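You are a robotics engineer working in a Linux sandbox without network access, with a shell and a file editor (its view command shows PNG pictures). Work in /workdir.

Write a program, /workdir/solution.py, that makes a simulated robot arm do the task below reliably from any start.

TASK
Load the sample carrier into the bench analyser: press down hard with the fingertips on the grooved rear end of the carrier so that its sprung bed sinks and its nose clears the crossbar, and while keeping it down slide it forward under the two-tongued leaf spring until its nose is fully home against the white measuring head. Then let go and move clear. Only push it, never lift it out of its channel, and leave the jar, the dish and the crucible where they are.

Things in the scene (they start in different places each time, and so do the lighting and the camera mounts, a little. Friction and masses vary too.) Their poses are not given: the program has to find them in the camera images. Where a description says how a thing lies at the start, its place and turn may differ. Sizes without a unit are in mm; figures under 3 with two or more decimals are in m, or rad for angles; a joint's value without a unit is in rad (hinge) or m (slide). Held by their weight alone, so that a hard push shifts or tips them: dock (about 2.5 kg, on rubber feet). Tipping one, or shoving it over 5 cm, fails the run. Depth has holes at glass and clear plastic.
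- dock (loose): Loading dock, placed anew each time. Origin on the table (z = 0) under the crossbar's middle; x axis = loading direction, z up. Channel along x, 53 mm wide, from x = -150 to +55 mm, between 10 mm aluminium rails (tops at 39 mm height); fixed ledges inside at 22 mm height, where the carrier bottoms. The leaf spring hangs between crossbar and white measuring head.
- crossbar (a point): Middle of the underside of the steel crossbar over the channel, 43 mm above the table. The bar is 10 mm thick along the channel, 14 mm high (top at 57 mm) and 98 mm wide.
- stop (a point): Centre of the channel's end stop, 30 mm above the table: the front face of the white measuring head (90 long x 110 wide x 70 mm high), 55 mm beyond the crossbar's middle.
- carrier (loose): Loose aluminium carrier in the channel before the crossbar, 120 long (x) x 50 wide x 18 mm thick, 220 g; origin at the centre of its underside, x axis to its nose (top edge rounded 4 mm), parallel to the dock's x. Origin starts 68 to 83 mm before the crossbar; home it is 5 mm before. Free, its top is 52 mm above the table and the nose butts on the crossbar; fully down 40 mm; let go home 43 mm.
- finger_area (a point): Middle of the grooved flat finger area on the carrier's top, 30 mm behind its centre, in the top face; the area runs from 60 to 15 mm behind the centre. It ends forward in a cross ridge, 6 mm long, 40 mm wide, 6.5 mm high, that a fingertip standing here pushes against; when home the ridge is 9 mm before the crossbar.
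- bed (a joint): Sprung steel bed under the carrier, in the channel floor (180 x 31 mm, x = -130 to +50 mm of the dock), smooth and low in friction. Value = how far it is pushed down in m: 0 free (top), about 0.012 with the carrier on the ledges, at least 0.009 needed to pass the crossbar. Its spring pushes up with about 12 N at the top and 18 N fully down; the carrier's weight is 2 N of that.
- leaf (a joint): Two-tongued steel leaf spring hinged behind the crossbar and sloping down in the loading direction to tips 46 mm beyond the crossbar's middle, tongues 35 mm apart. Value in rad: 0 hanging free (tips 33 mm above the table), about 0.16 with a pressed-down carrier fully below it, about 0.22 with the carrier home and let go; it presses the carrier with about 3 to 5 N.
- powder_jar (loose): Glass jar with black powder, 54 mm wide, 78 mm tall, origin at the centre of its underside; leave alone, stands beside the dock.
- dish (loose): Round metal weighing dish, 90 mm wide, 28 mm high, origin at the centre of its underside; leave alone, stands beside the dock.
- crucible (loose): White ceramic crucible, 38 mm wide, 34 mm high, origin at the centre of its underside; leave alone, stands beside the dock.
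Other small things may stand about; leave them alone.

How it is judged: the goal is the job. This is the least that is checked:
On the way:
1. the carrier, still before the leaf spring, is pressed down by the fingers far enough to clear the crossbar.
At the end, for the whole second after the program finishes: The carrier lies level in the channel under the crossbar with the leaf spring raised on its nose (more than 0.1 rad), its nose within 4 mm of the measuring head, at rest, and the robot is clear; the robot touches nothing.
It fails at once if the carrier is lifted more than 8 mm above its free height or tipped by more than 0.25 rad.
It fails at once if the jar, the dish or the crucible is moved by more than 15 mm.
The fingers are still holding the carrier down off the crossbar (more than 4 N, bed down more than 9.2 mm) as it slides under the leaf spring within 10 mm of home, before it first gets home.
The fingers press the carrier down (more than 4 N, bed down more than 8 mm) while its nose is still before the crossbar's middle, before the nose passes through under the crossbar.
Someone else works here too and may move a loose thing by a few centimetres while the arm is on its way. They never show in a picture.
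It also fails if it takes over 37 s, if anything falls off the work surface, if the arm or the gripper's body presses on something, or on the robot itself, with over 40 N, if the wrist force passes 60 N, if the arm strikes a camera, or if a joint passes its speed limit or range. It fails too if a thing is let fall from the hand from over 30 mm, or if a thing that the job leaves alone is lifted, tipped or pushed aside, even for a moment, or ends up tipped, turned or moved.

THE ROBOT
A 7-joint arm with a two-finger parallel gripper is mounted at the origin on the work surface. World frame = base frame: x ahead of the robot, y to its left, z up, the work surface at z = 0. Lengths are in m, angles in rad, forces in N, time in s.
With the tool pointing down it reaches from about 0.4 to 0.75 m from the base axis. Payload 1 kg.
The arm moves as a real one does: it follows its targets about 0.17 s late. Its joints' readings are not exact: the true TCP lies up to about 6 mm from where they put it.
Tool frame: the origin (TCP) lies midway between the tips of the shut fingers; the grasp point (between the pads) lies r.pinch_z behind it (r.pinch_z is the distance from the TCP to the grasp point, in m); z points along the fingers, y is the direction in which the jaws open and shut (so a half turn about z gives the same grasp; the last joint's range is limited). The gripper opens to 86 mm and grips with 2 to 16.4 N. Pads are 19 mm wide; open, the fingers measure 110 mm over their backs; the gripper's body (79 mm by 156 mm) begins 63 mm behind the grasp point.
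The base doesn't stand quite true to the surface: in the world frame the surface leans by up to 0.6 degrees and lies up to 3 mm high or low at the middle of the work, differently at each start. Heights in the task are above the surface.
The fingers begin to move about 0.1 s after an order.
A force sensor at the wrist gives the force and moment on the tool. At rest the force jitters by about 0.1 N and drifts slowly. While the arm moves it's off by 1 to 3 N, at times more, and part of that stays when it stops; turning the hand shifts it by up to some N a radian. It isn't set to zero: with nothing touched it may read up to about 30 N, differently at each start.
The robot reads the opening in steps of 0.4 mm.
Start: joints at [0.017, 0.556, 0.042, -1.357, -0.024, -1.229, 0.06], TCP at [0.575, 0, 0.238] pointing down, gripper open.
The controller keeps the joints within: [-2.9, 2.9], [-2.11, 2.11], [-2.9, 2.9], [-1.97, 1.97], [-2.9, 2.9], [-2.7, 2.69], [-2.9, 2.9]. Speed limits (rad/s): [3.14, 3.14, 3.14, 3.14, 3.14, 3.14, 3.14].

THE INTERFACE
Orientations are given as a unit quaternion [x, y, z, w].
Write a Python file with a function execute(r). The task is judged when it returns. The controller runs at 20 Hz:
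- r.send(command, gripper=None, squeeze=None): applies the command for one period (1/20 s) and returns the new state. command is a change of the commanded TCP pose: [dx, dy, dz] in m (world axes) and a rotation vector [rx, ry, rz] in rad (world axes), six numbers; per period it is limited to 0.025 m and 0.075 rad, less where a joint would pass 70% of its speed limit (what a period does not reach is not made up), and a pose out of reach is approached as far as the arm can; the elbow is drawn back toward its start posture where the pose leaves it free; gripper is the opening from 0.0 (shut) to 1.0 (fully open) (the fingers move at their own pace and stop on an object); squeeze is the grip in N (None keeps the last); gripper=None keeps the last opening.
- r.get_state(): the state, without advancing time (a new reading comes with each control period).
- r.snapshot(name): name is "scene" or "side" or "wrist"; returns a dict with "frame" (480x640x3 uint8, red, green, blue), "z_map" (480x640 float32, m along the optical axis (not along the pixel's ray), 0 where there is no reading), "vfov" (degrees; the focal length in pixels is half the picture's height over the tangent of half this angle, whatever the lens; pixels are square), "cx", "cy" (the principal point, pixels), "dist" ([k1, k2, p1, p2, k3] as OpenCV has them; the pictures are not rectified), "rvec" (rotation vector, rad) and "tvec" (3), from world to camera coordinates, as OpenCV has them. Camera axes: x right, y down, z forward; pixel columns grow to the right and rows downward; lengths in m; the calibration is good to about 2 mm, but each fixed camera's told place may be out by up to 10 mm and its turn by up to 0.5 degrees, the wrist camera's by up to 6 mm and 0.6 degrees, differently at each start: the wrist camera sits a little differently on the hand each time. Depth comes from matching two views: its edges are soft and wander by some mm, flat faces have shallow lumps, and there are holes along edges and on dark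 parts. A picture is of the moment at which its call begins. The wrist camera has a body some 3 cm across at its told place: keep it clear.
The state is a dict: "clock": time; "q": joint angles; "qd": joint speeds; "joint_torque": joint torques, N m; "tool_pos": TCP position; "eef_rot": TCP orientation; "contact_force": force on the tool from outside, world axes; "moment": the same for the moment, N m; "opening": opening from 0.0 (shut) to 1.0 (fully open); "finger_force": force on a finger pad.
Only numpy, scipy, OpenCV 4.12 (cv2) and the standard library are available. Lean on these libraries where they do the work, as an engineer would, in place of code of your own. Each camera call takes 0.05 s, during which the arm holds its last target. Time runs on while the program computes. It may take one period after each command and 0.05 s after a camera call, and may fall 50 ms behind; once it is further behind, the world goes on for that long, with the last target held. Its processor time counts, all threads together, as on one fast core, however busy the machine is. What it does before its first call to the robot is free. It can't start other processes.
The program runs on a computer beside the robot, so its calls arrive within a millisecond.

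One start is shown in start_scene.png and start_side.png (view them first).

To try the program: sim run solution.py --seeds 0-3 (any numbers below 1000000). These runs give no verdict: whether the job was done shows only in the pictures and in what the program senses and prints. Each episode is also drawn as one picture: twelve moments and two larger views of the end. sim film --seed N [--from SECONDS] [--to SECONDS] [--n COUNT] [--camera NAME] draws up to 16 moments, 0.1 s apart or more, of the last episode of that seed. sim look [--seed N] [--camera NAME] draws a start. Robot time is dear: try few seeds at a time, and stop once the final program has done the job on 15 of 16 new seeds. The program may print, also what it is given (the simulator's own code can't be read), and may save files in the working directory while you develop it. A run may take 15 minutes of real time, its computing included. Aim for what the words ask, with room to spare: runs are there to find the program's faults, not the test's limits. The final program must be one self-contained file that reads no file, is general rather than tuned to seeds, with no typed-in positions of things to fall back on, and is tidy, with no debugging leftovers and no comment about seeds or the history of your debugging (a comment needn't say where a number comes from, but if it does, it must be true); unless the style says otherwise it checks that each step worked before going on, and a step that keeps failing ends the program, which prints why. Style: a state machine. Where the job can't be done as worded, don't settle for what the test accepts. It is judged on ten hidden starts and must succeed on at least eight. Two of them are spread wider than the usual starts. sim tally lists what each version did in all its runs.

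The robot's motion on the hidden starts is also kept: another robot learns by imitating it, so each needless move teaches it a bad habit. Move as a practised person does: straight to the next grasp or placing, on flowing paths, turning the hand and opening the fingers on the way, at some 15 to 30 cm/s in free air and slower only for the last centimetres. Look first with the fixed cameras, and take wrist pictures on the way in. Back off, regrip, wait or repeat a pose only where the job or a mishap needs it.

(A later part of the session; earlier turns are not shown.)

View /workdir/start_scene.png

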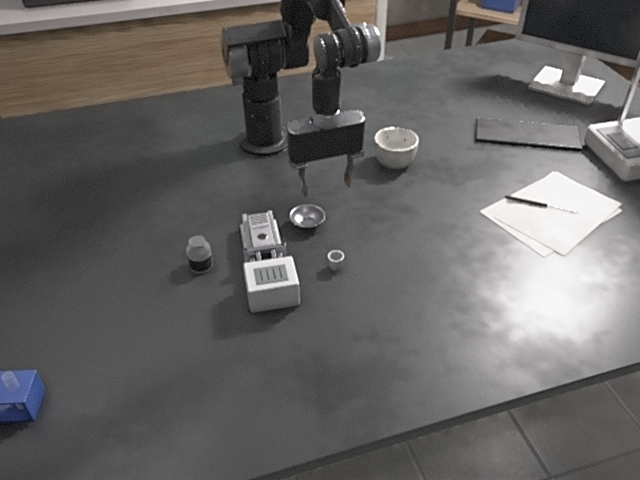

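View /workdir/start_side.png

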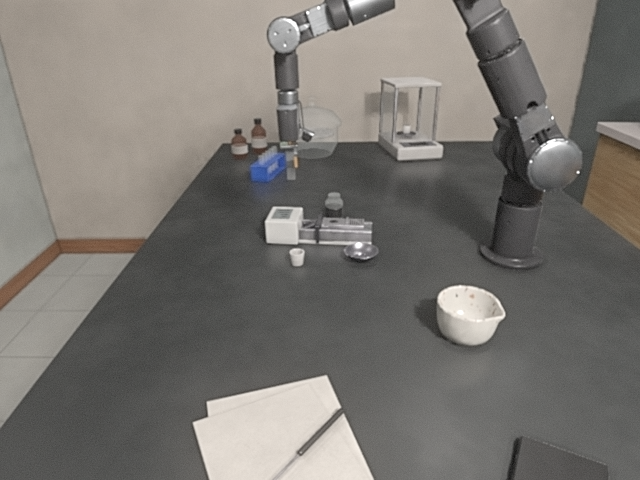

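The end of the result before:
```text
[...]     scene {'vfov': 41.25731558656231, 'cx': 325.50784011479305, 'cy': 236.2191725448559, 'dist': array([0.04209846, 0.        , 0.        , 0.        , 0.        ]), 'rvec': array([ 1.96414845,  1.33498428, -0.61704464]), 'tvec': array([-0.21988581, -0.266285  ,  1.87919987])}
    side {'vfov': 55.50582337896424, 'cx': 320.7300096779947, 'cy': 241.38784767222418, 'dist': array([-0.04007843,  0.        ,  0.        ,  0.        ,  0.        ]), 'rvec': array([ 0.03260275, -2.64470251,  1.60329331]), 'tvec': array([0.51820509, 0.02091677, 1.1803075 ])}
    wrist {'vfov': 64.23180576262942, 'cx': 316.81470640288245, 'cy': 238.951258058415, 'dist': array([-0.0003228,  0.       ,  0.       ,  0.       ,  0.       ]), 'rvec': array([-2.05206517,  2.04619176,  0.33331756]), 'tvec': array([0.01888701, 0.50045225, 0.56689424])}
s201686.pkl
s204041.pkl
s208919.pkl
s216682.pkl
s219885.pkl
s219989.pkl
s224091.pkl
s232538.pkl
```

```bash
cd /workdir; i=0; for t in 216682 232538 208919 201686 219989 204041 224091 219885; do mv data/s$t.pkl data/start$i.pkl; i=$((i+1)); done
cat > util.py <<'E'
import pickle,cv2,numpy as np
def Kof(s):
    f=240/np.tan(np.radians(s['vfov'])/2); return np.array([[f,0,s['cx']],[0,f,s['cy']],[0,0,1]])
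def cloud(s):
    u,v=np.meshgrid(np.arange(640),np.arange(480))
    n=cv2.undistortPoints(np.stack([u,v],-1).reshape(-1,1,2).astype(np.float32),Kof(s),np.array(s['dist'])).reshape(480,640,2)
    z=s['z_map']; P=np.dstack([n*z[...,None],z]); R=cv2.Rodrigues(np.array(s['rvec']))[0]
    W=(P-s['tvec'])@R; W[z<=0]=np.nan; return W
def hm(W,lo=-0.01,hi=0.08):
    h=np.nan_to_num((W[...,2]-lo)/(hi-lo)); I=cv2.applyColorMap((np.clip(h,0,1)*255).astype(np.uint8),cv2.COLORMAP_TURBO); I[np.isnan(W[...,2])]=0; return I
E
python3 -c "
from util import *
rows=[]
for i in (0,1):
    d=pickle.load(open(f'data/start{i}.pkl','rb'))
    rows.append(np.hstack([d[n]['frame'][...,::-1] for n in ('scene','side','wrist')]))
    rows.append(np.hstack([hm(cloud(d[n])) for n in ('scene','side','wrist')]))
    s=d['wrist'];R=cv2.Rodrigues(np.array(s['rvec']))[0];print(-R.T@s['tvec']-d['state']['tool_pos'],R)
cv2.imwrite('m.png',np.vstack(rows))
I=[pickle.load(open(f'data/start{i}.pkl','rb'))['wrist']['frame'][...,::-1] for i in range(2,8)]
cv2.imwrite('m2.png',np.vstack([np.hstack(I[:3]),np.hstack(I[3:])]))"
```

View /workdir/m.png

View /workdir/m2.png

```text
[0.0820472  0.01804988 0.14499682] [[ 0.00242207 -0.99999391 -0.00251382]
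 [-0.94907861 -0.00309067  0.31502418]
 [-0.31503003  0.00162281 -0.94908031]]
[0.08080995 0.01795858 0.14564604] [[ 0.00211746 -0.99999361 -0.00288025]
 [-0.95164879 -0.00289984  0.3071745 ]
 [-0.30718089  0.00209055 -0.95164885]]
```

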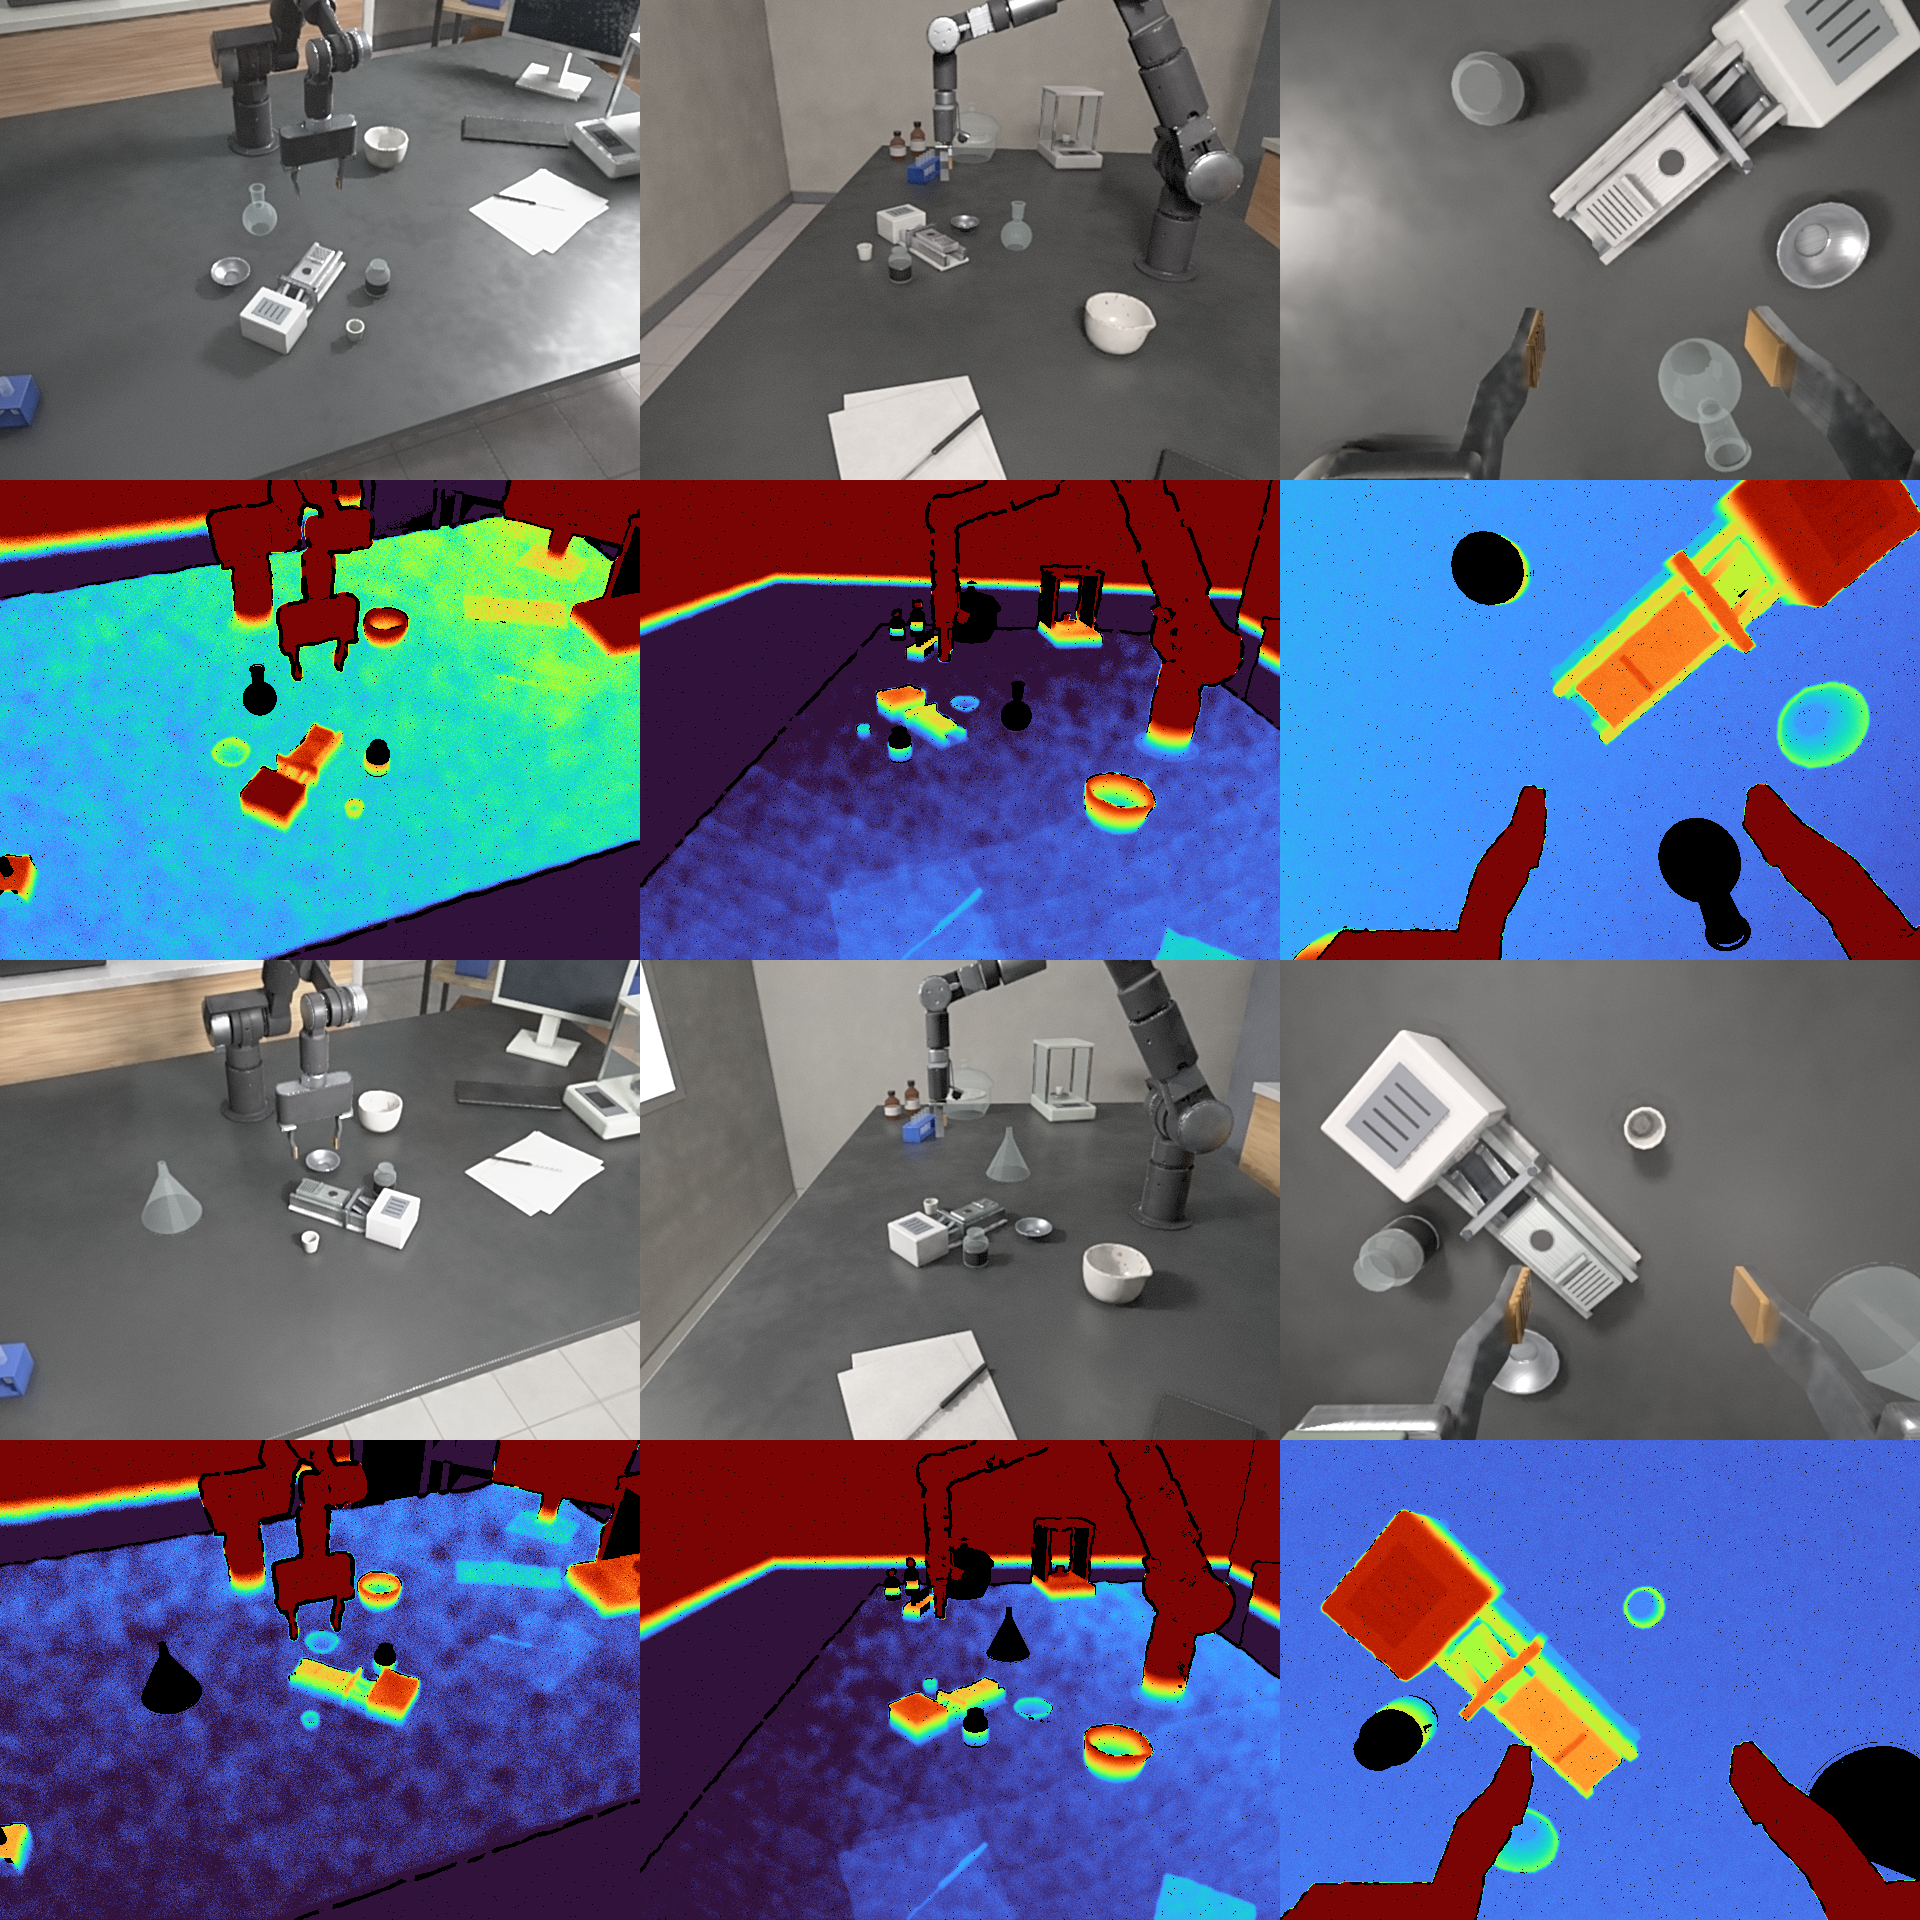

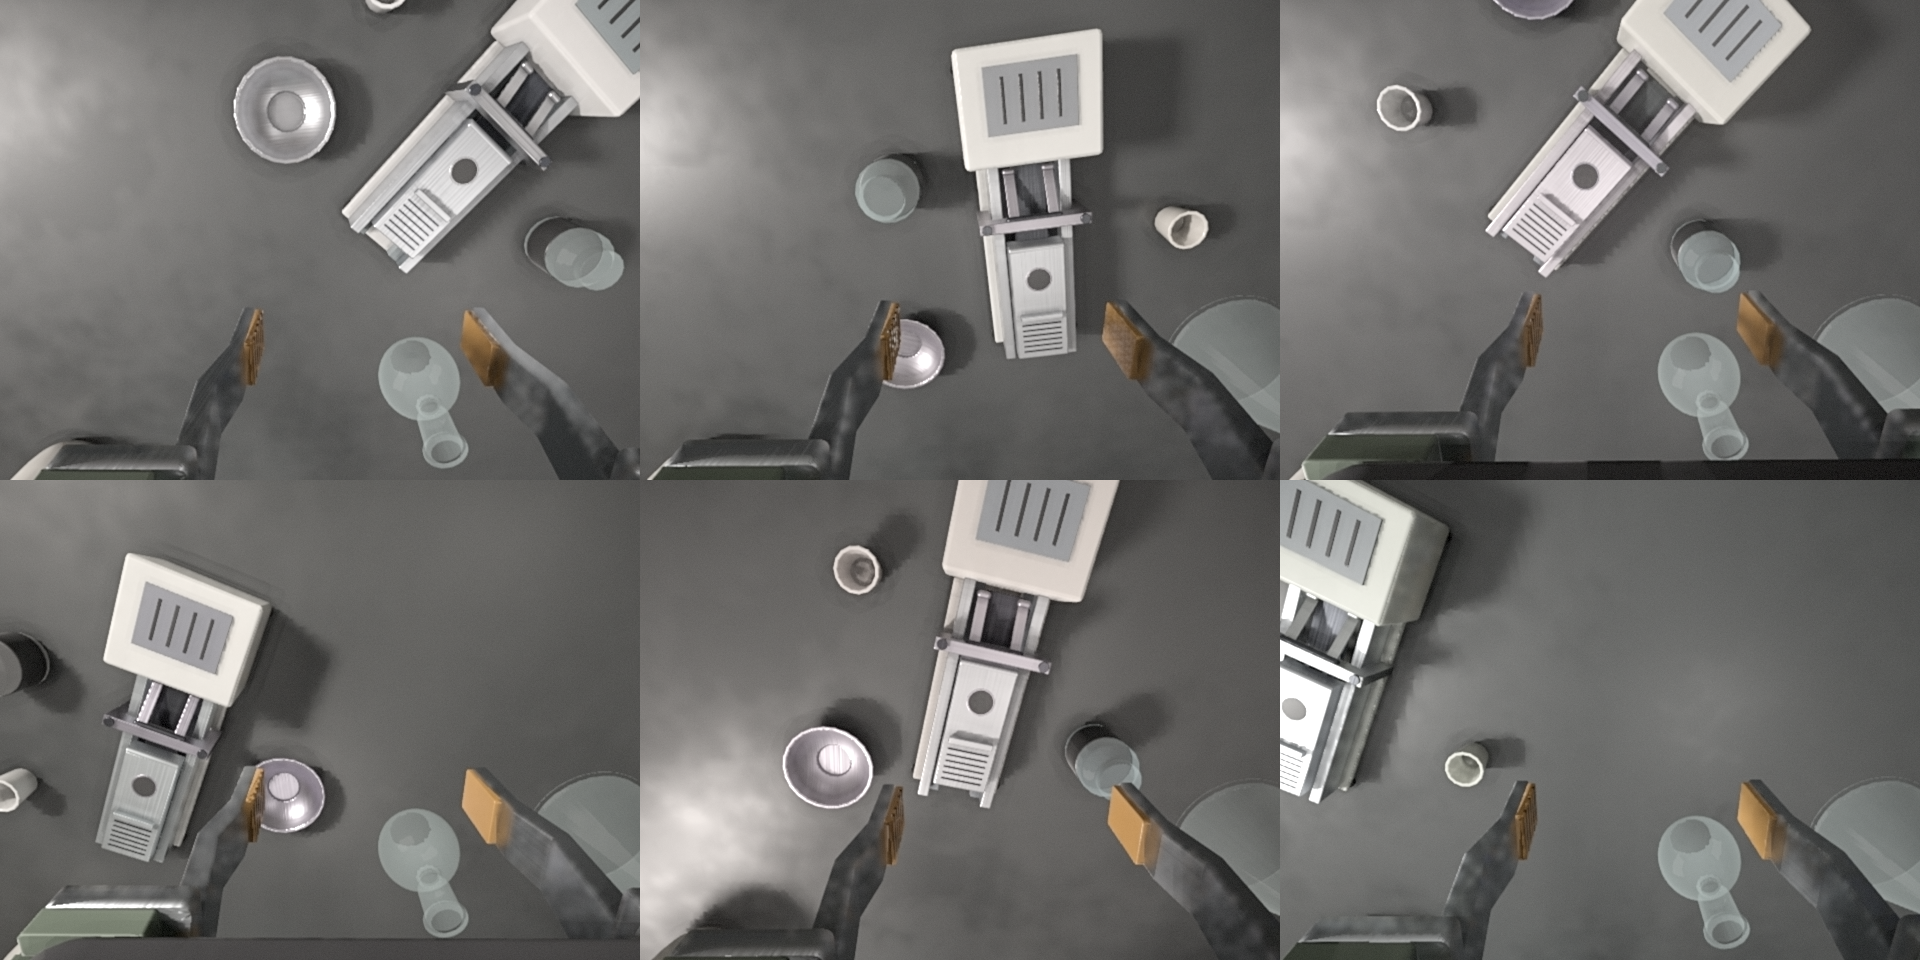

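```bash
cd /workdir; cat > perc.py <<'E'
from dataclasses import dataclass, replace

import cv2
import numpy as np
from scipy.optimize import least_squares
from scipy.spatial.transform import Rotation

# ---------------------------------------------------------------- geometry
# Solids as (x0, x1, y0, y1, z0, z1); z counts from the table.
DOCK_BOXES = np.array([
    (0.055, 0.145, -0.055, 0.055, 0.0, 0.070),       # measuring head
    (-0.005, 0.005, -0.049, 0.049, 0.043, 0.057),    # crossbar
    (-0.150, 0.055, 0.0265, 0.0365, 0.0, 0.039),     # rails
    (-0.150, 0.055, -0.0365, -0.0265, 0.0, 0.039)])
CARRIER_BOXES = np.array([
    (-0.060, 0.060, -0.025, 0.025, 0.034, 0.052),    # body, riding free
    (-0.015, -0.009, -0.020, 0.020, 0.034, 0.0585)])  # ridge
CARRIER_START = -0.0755
CELL = 0.005
LEVELS = np.array([0.015, 0.045, 0.063, 0.085])


def point_cloud(shot, step):
    v, u = np.mgrid[0:480:step, 0:640:step]
    depth = shot["z_map"][::step, ::step]
    seen = depth > 0
    f = 240 / np.tan(np.radians(shot["vfov"]) / 2)
    K = np.array([[f, 0, shot["cx"]], [0, f, shot["cy"]], [0, 0, 1]])
    pixels = np.column_stack([u[seen], v[seen]]).astype(np.float32)
    rays = cv2.undistortPoints(pixels[:, None], K, np.asarray(shot["dist"], float))[:, 0]
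    cam = np.column_stack([rays, np.ones(len(rays))]) * depth[seen][:, None]
    return (cam - np.ravel(shot["tvec"])) @ cv2.Rodrigues(np.asarray(shot["rvec"], float))[0]


def table_plane(points):
    low = points[np.abs(points[:, 2]) < 0.04]
    low = low[::max(1, len(low) // 2000)]
    A = np.column_stack([low[:, :2], np.ones(len(low))])
    plane = np.array([0, 0, np.percentile(low[:, 2], 35)])
    for band in (0.012, 0.008, 0.005, 0.003):
        near = np.abs(A @ plane - low[:, 2]) < band
        plane = np.linalg.lstsq(A[near], low[near, 2], rcond=None)[0]
    return plane


def levelling(plane, about):
    normal = np.array([-plane[0], -plane[1], 1.0])
    R = Rotation.align_vectors([normal], [[0, 0, 1]])[0].as_matrix()
    return R, np.array([*about, plane @ [*about, 1]])


def solids(carrier_x, sunk=0.0):
    return np.vstack([DOCK_BOXES, CARRIER_BOXES + [carrier_x, carrier_x, 0, 0, -sunk, -sunk]])


def to_dock(points, x, y, yaw):
    c, s = np.cos(yaw), np.sin(yaw)
    return (points - [x, y, 0]) @ np.array([[c, -s, 0], [s, c, 0], [0, 0, 1]])


def make_templates():
    n = 34
    gx, gy = np.mgrid[-n:n + 1, -n:n + 1] * CELL
    grid = np.column_stack([gx.ravel(), gy.ravel(), np.zeros(gx.size)])
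    out = []
    for yaw in YAWS:
        x, y, _ = to_dock(grid, 0, 0, yaw).T
        height = np.where((np.abs(x) < 0.16) & (np.abs(y) < 0.07), 0.0, np.nan)
        height[(x > -0.15) & (x < 0.055) & (np.abs(y) < 0.0365)] = 0.03
        for x0, x1, y0, y1, _, top in solids(CARRIER_START):
            inside = (x > x0) & (x < x1) & (y > y0) & (y < y1)
            height[inside] = np.maximum(height[inside], top)
        match = np.digitize(height, LEVELS)[:, None] == np.arange(4)
        score = np.where(match, [0.5, 1, 1, 1], -0.5) * np.isfinite(height)[:, None]
        out.append(score.reshape(*gx.shape, 4).astype(np.float32))
    return out


YAWS = np.radians(np.arange(-180, 180, 7.5))
TEMPLATES = make_templates()


def search(points, centre, reach, yaw=0.0, turn=np.pi):
    n = int(reach / CELL) + len(TEMPLATES[0]) // 2
    cells = np.rint((points[:, :2] - centre) / CELL).astype(int) + n
    inside = np.all((cells >= 0) & (cells <= 2 * n), axis=1) & (points[:, 2] < LEVELS[-1])
    level = np.full((2 * n + 1, 2 * n + 1), -1)
    np.maximum.at(level, tuple(cells[inside].T), np.digitize(points[inside, 2], LEVELS))
    image = (level[..., None] == np.arange(4)).astype(np.float32)
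    best = (-np.inf, None)
    for angle, template in zip(YAWS, TEMPLATES):
        if np.cos(angle - yaw) >= np.cos(turn):
            _, score, _, (j, i) = cv2.minMaxLoc(cv2.matchTemplate(image, template, cv2.TM_CCORR))
            if score > best[0]:
                best = (score, (*(centre + (np.array([i, j]) - int(reach / CELL)) * CELL), angle))
    return best


def surface_distance(points, boxes):
    lo, hi = boxes[:, 0::2], boxes[:, 1::2]
    q = np.abs(points.T[:, None] - ((lo + hi) / 2).T[..., None]) - ((hi - lo) / 2).T[..., None]
    outside = np.sqrt((np.maximum(q, 0) ** 2).sum(0))
    return (outside + np.minimum(q.max(0), 0)).min(0)


def refine(points, pose, carrier_x, sunk=0.0):
    local = to_dock(points, *pose)
    near = (np.abs(local[:, 0]) < 0.165) & (np.abs(local[:, 1]) < 0.068) & (local[:, 2] > 0.036) & (local[:, 2] < 0.08)
    pts = points[near]
    pts = pts[::max(1, len(pts) // 1500)]
    def residual(p):
        return surface_distance(to_dock(pts, *p[:3]), solids(p[3], sunk))
    fit = least_squares(residual, [*pose, carrier_x], loss="soft_l1", f_scale=0.001, x_scale=[1, 1, 10, 1], max_nfev=15, xtol=1e-4,ftol=1e-4)
    return fit.x, np.mean(np.abs(fit.fun) < 0.002), len(pts), fit.nfev
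E
cat > t1.py <<'E'
from perc import *
from util import pickle
import time
cv2.setNumThreads(1)
ims=[]
def lev(P):
    pl=table_plane(P[(np.abs(P[:,0]-.6)<.35)&(np.abs(P[:,1])<.4)]); R,o=levelling(pl,(.6,0)); return (P-o)@R+[.6,0,0],pl
for i in range(8):
    d=pickle.load(open(f'data/start{i}.pkl','rb'))
    t=time.time()
    Ps=[lev(point_cloud(d[n],2))[0] for n in('scene','side')]
    t1=time.time()
    s,p=search(np.vstack(Ps),np.array([.6,0]),.35)
    t2=time.time()
    print(i,round(s),np.round(p,3),'t',round(t1-t,3),round(t2-t1,3), [ (round(x[0]),np.round(x[1],3)) for x in [search(P,np.array([.6,0]),.35) for P in Ps]])
    print('   fixed',refine(np.vstack(Ps),p,CARRIER_START))
    t=time.time();W,pl=lev(point_cloud(d['wrist'],3));t1=time.time()
    s,q=search(W,np.array(p[:2]),.07,p[2],.4);t2=time.time()
    f=refine(W,q,CARRIER_START);t3=time.time()
    print('   wrist',round(s),np.round(q,3),f,np.round([t1-t,t2-t1,t3-t2],3),pl)
    W,pl=lev(point_cloud(d['wrist'],1))
    L=to_dock(W,*f[0][:3]); L=L[L[:,2]<.1];L=L[np.argsort(L[:,2])]
    S=2500;im=np.zeros((int(.15*S),int(.34*S)),np.uint8)
    u=((L[:,0]+.17)*S).astype(int);v=((.075-L[:,1])*S).astype(int);k=(u>=0)&(u<im.shape[1])&(v>=0)&(v<im.shape[0])
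    im[v[k],u[k]]=np.clip((L[k,2]+.005)/.08*255,1,255); im=cv2.dilate(im,np.ones((3,3)))
    c=cv2.applyColorMap(im,cv2.COLORMAP_TURBO)
    for b in solids(f[0][3]): cv2.rectangle(c,(int((b[0]+.17)*S),int((.075-b[2])*S)),(int((b[1]+.17)*S),int((.075-b[3])*S)),(255,255,255),1)
    ims.append(c)
cv2.imwrite('m.png',np.vstack([np.hstack(ims[i:i+2]) for i in range(0,8,2)]))
E
OMP_NUM_THREADS=1 python3 t1.py
```

View /workdir/m.png

```text
0 710 [ 0.645 -0.065 -0.785] t 0.062 0.5 [(650, array([ 0.645, -0.065, -0.785])), (273, array([ 0.645, -0.065, -0.785]))]
   fixed (array([ 0.64136002, -0.0657222 , -0.82980025, -0.0726088 ]), np.float64(0.5218309859154929), 1420, 6)
   wrist 922 [ 0.645 -0.07  -0.785] (array([ 0.64470299, -0.07395412, -0.82887048, -0.07049015]), np.float64(0.8137254901960784), 1836, 7) [0.008 0.017 0.037] [0.00478697 0.01364433 0.00303213]
1 736 [0.55  0.105 0.785] t 0.03 0.39 [(600, array([0.555, 0.105, 0.785])), (430, array([0.545, 0.11 , 0.785]))]
   fixed (array([ 0.54908827,  0.10434052,  0.7636455 , -0.07363483]), np.float64(0.5279672578444747), 1466, 5)
   wrist 1004 [0.545 0.11  0.785] (array([ 0.54793148,  0.10912336,  0.76017118, -0.07966549]), np.float64(0.7840552416823603), 1593, 7) [0.007 0.017 0.03 ] [-0.00388862  0.0018367   0.0036383 ]
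2 602 [ 0.65  -0.115 -0.785] t 0.029 0.319 [(624, array([ 0.65 , -0.12 , -0.654])), (282, array([ 0.66 , -0.11 , -0.654]))]
   fixed (array([ 0.64740761, -0.11717094, -0.71895046, -0.0699056 ]), np.float64(0.4518413597733711), 1412, 10)
   wrist 760 [ 0.645 -0.13  -0.654] (array([ 0.64374623, -0.13619498, -0.70702495, -0.07324536]), np.float64(0.8503937007874016), 1524, 8) [0.008 0.017 0.036] [ 0.00926869  0.00134576 -0.00537152]
3 580 [ 0.565 -0.05   0.131] t 0.031 0.34 [(561, array([ 0.565, -0.05 ,  0.131])), (363, array([ 0.56 , -0.035,  0.131]))]
   fixed (array([ 0.56335069, -0.04263663,  0.13961425, -0.07890718]), np.float64(0.46509803921568627), 1275, 9)
   wrist 1012 [ 0.56  -0.05   0.131] (array([ 0.56254492, -0.04883949,  0.13066791, -0.08229733]), np.float64(0.7540106951871658), 1683, 5) [0.01  0.023 0.036] [ 0.01414434  0.00705469 -0.00705975]
4 686 [ 0.64   0.005 -0.654] t 0.036 0.448 [(623, array([ 0.635,  0.005, -0.654])), (375, array([ 0.64 ,  0.005, -0.654]))]
   fixed (array([ 0.63132986,  0.00274615, -0.71177223, -0.06822248]), np.float64(0.5116918844566712), 1454, 8)
   wrist 962 [ 0.635 -0.005 -0.785] (array([ 0.63782113, -0.00089586, -0.71599118, -0.07460172]), np.float64(0.788782816229117), 1676, 6) [0.007 0.018 0.031] [-0.00180195  0.00029576  0.00019097]
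5 690 [ 0.52   0.17  -0.393] t 0.028 0.333 [(503, array([ 0.52 ,  0.165, -0.393])), (518, array([ 0.52 ,  0.175, -0.393]))]
   fixed (array([ 0.52118787,  0.17114298, -0.35608373, -0.08071008]), np.float64(0.5439414114513982), 1502, 8)
   wrist 986 [ 0.53   0.165 -0.393] (array([ 0.52840843,  0.1670815 , -0.3733842 , -0.08264043]), np.float64(0.7739018087855297), 1548, 6) [0.01  0.023 0.038] [ 0.0073009   0.00712547 -0.00693703]
6 660 [ 0.61   0.    -0.262] t 0.039 0.481 [(589, array([ 0.61 , -0.01 , -0.262])), (352, array([ 0.6  ,  0.005, -0.262]))]
   fixed (array([ 0.60531331, -0.00128359, -0.21630919, -0.07127184]), np.float64(0.5290322580645161), 1395, 8)
   wrist 960 [ 0.6   -0.01  -0.262] (array([ 0.60484573, -0.01000776, -0.221273  , -0.06934615]), np.float64(0.7770663562281723), 1718, 7) [0.007 0.018 0.036] [-0.00312618  0.00478546  0.00918702]
7 757 [ 0.605  0.27  -0.524] t 0.028 0.341 [(512, array([ 0.605,  0.27 , -0.524])), (564, array([ 0.605,  0.28 , -0.393]))]
   fixed (array([ 0.60407266,  0.27239873, -0.46849222, -0.07585869]), np.float64(0.6105144149236857), 1769, 5)
   wrist 744 [ 0.6    0.26  -0.524] (array([ 0.60354556,  0.26389536, -0.46735498, -0.07915115]), np.float64(0.7333333333333333), 1620, 8) [0.007 0.018 0.034] [0.00543603 0.00608432 0.00084707]
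```

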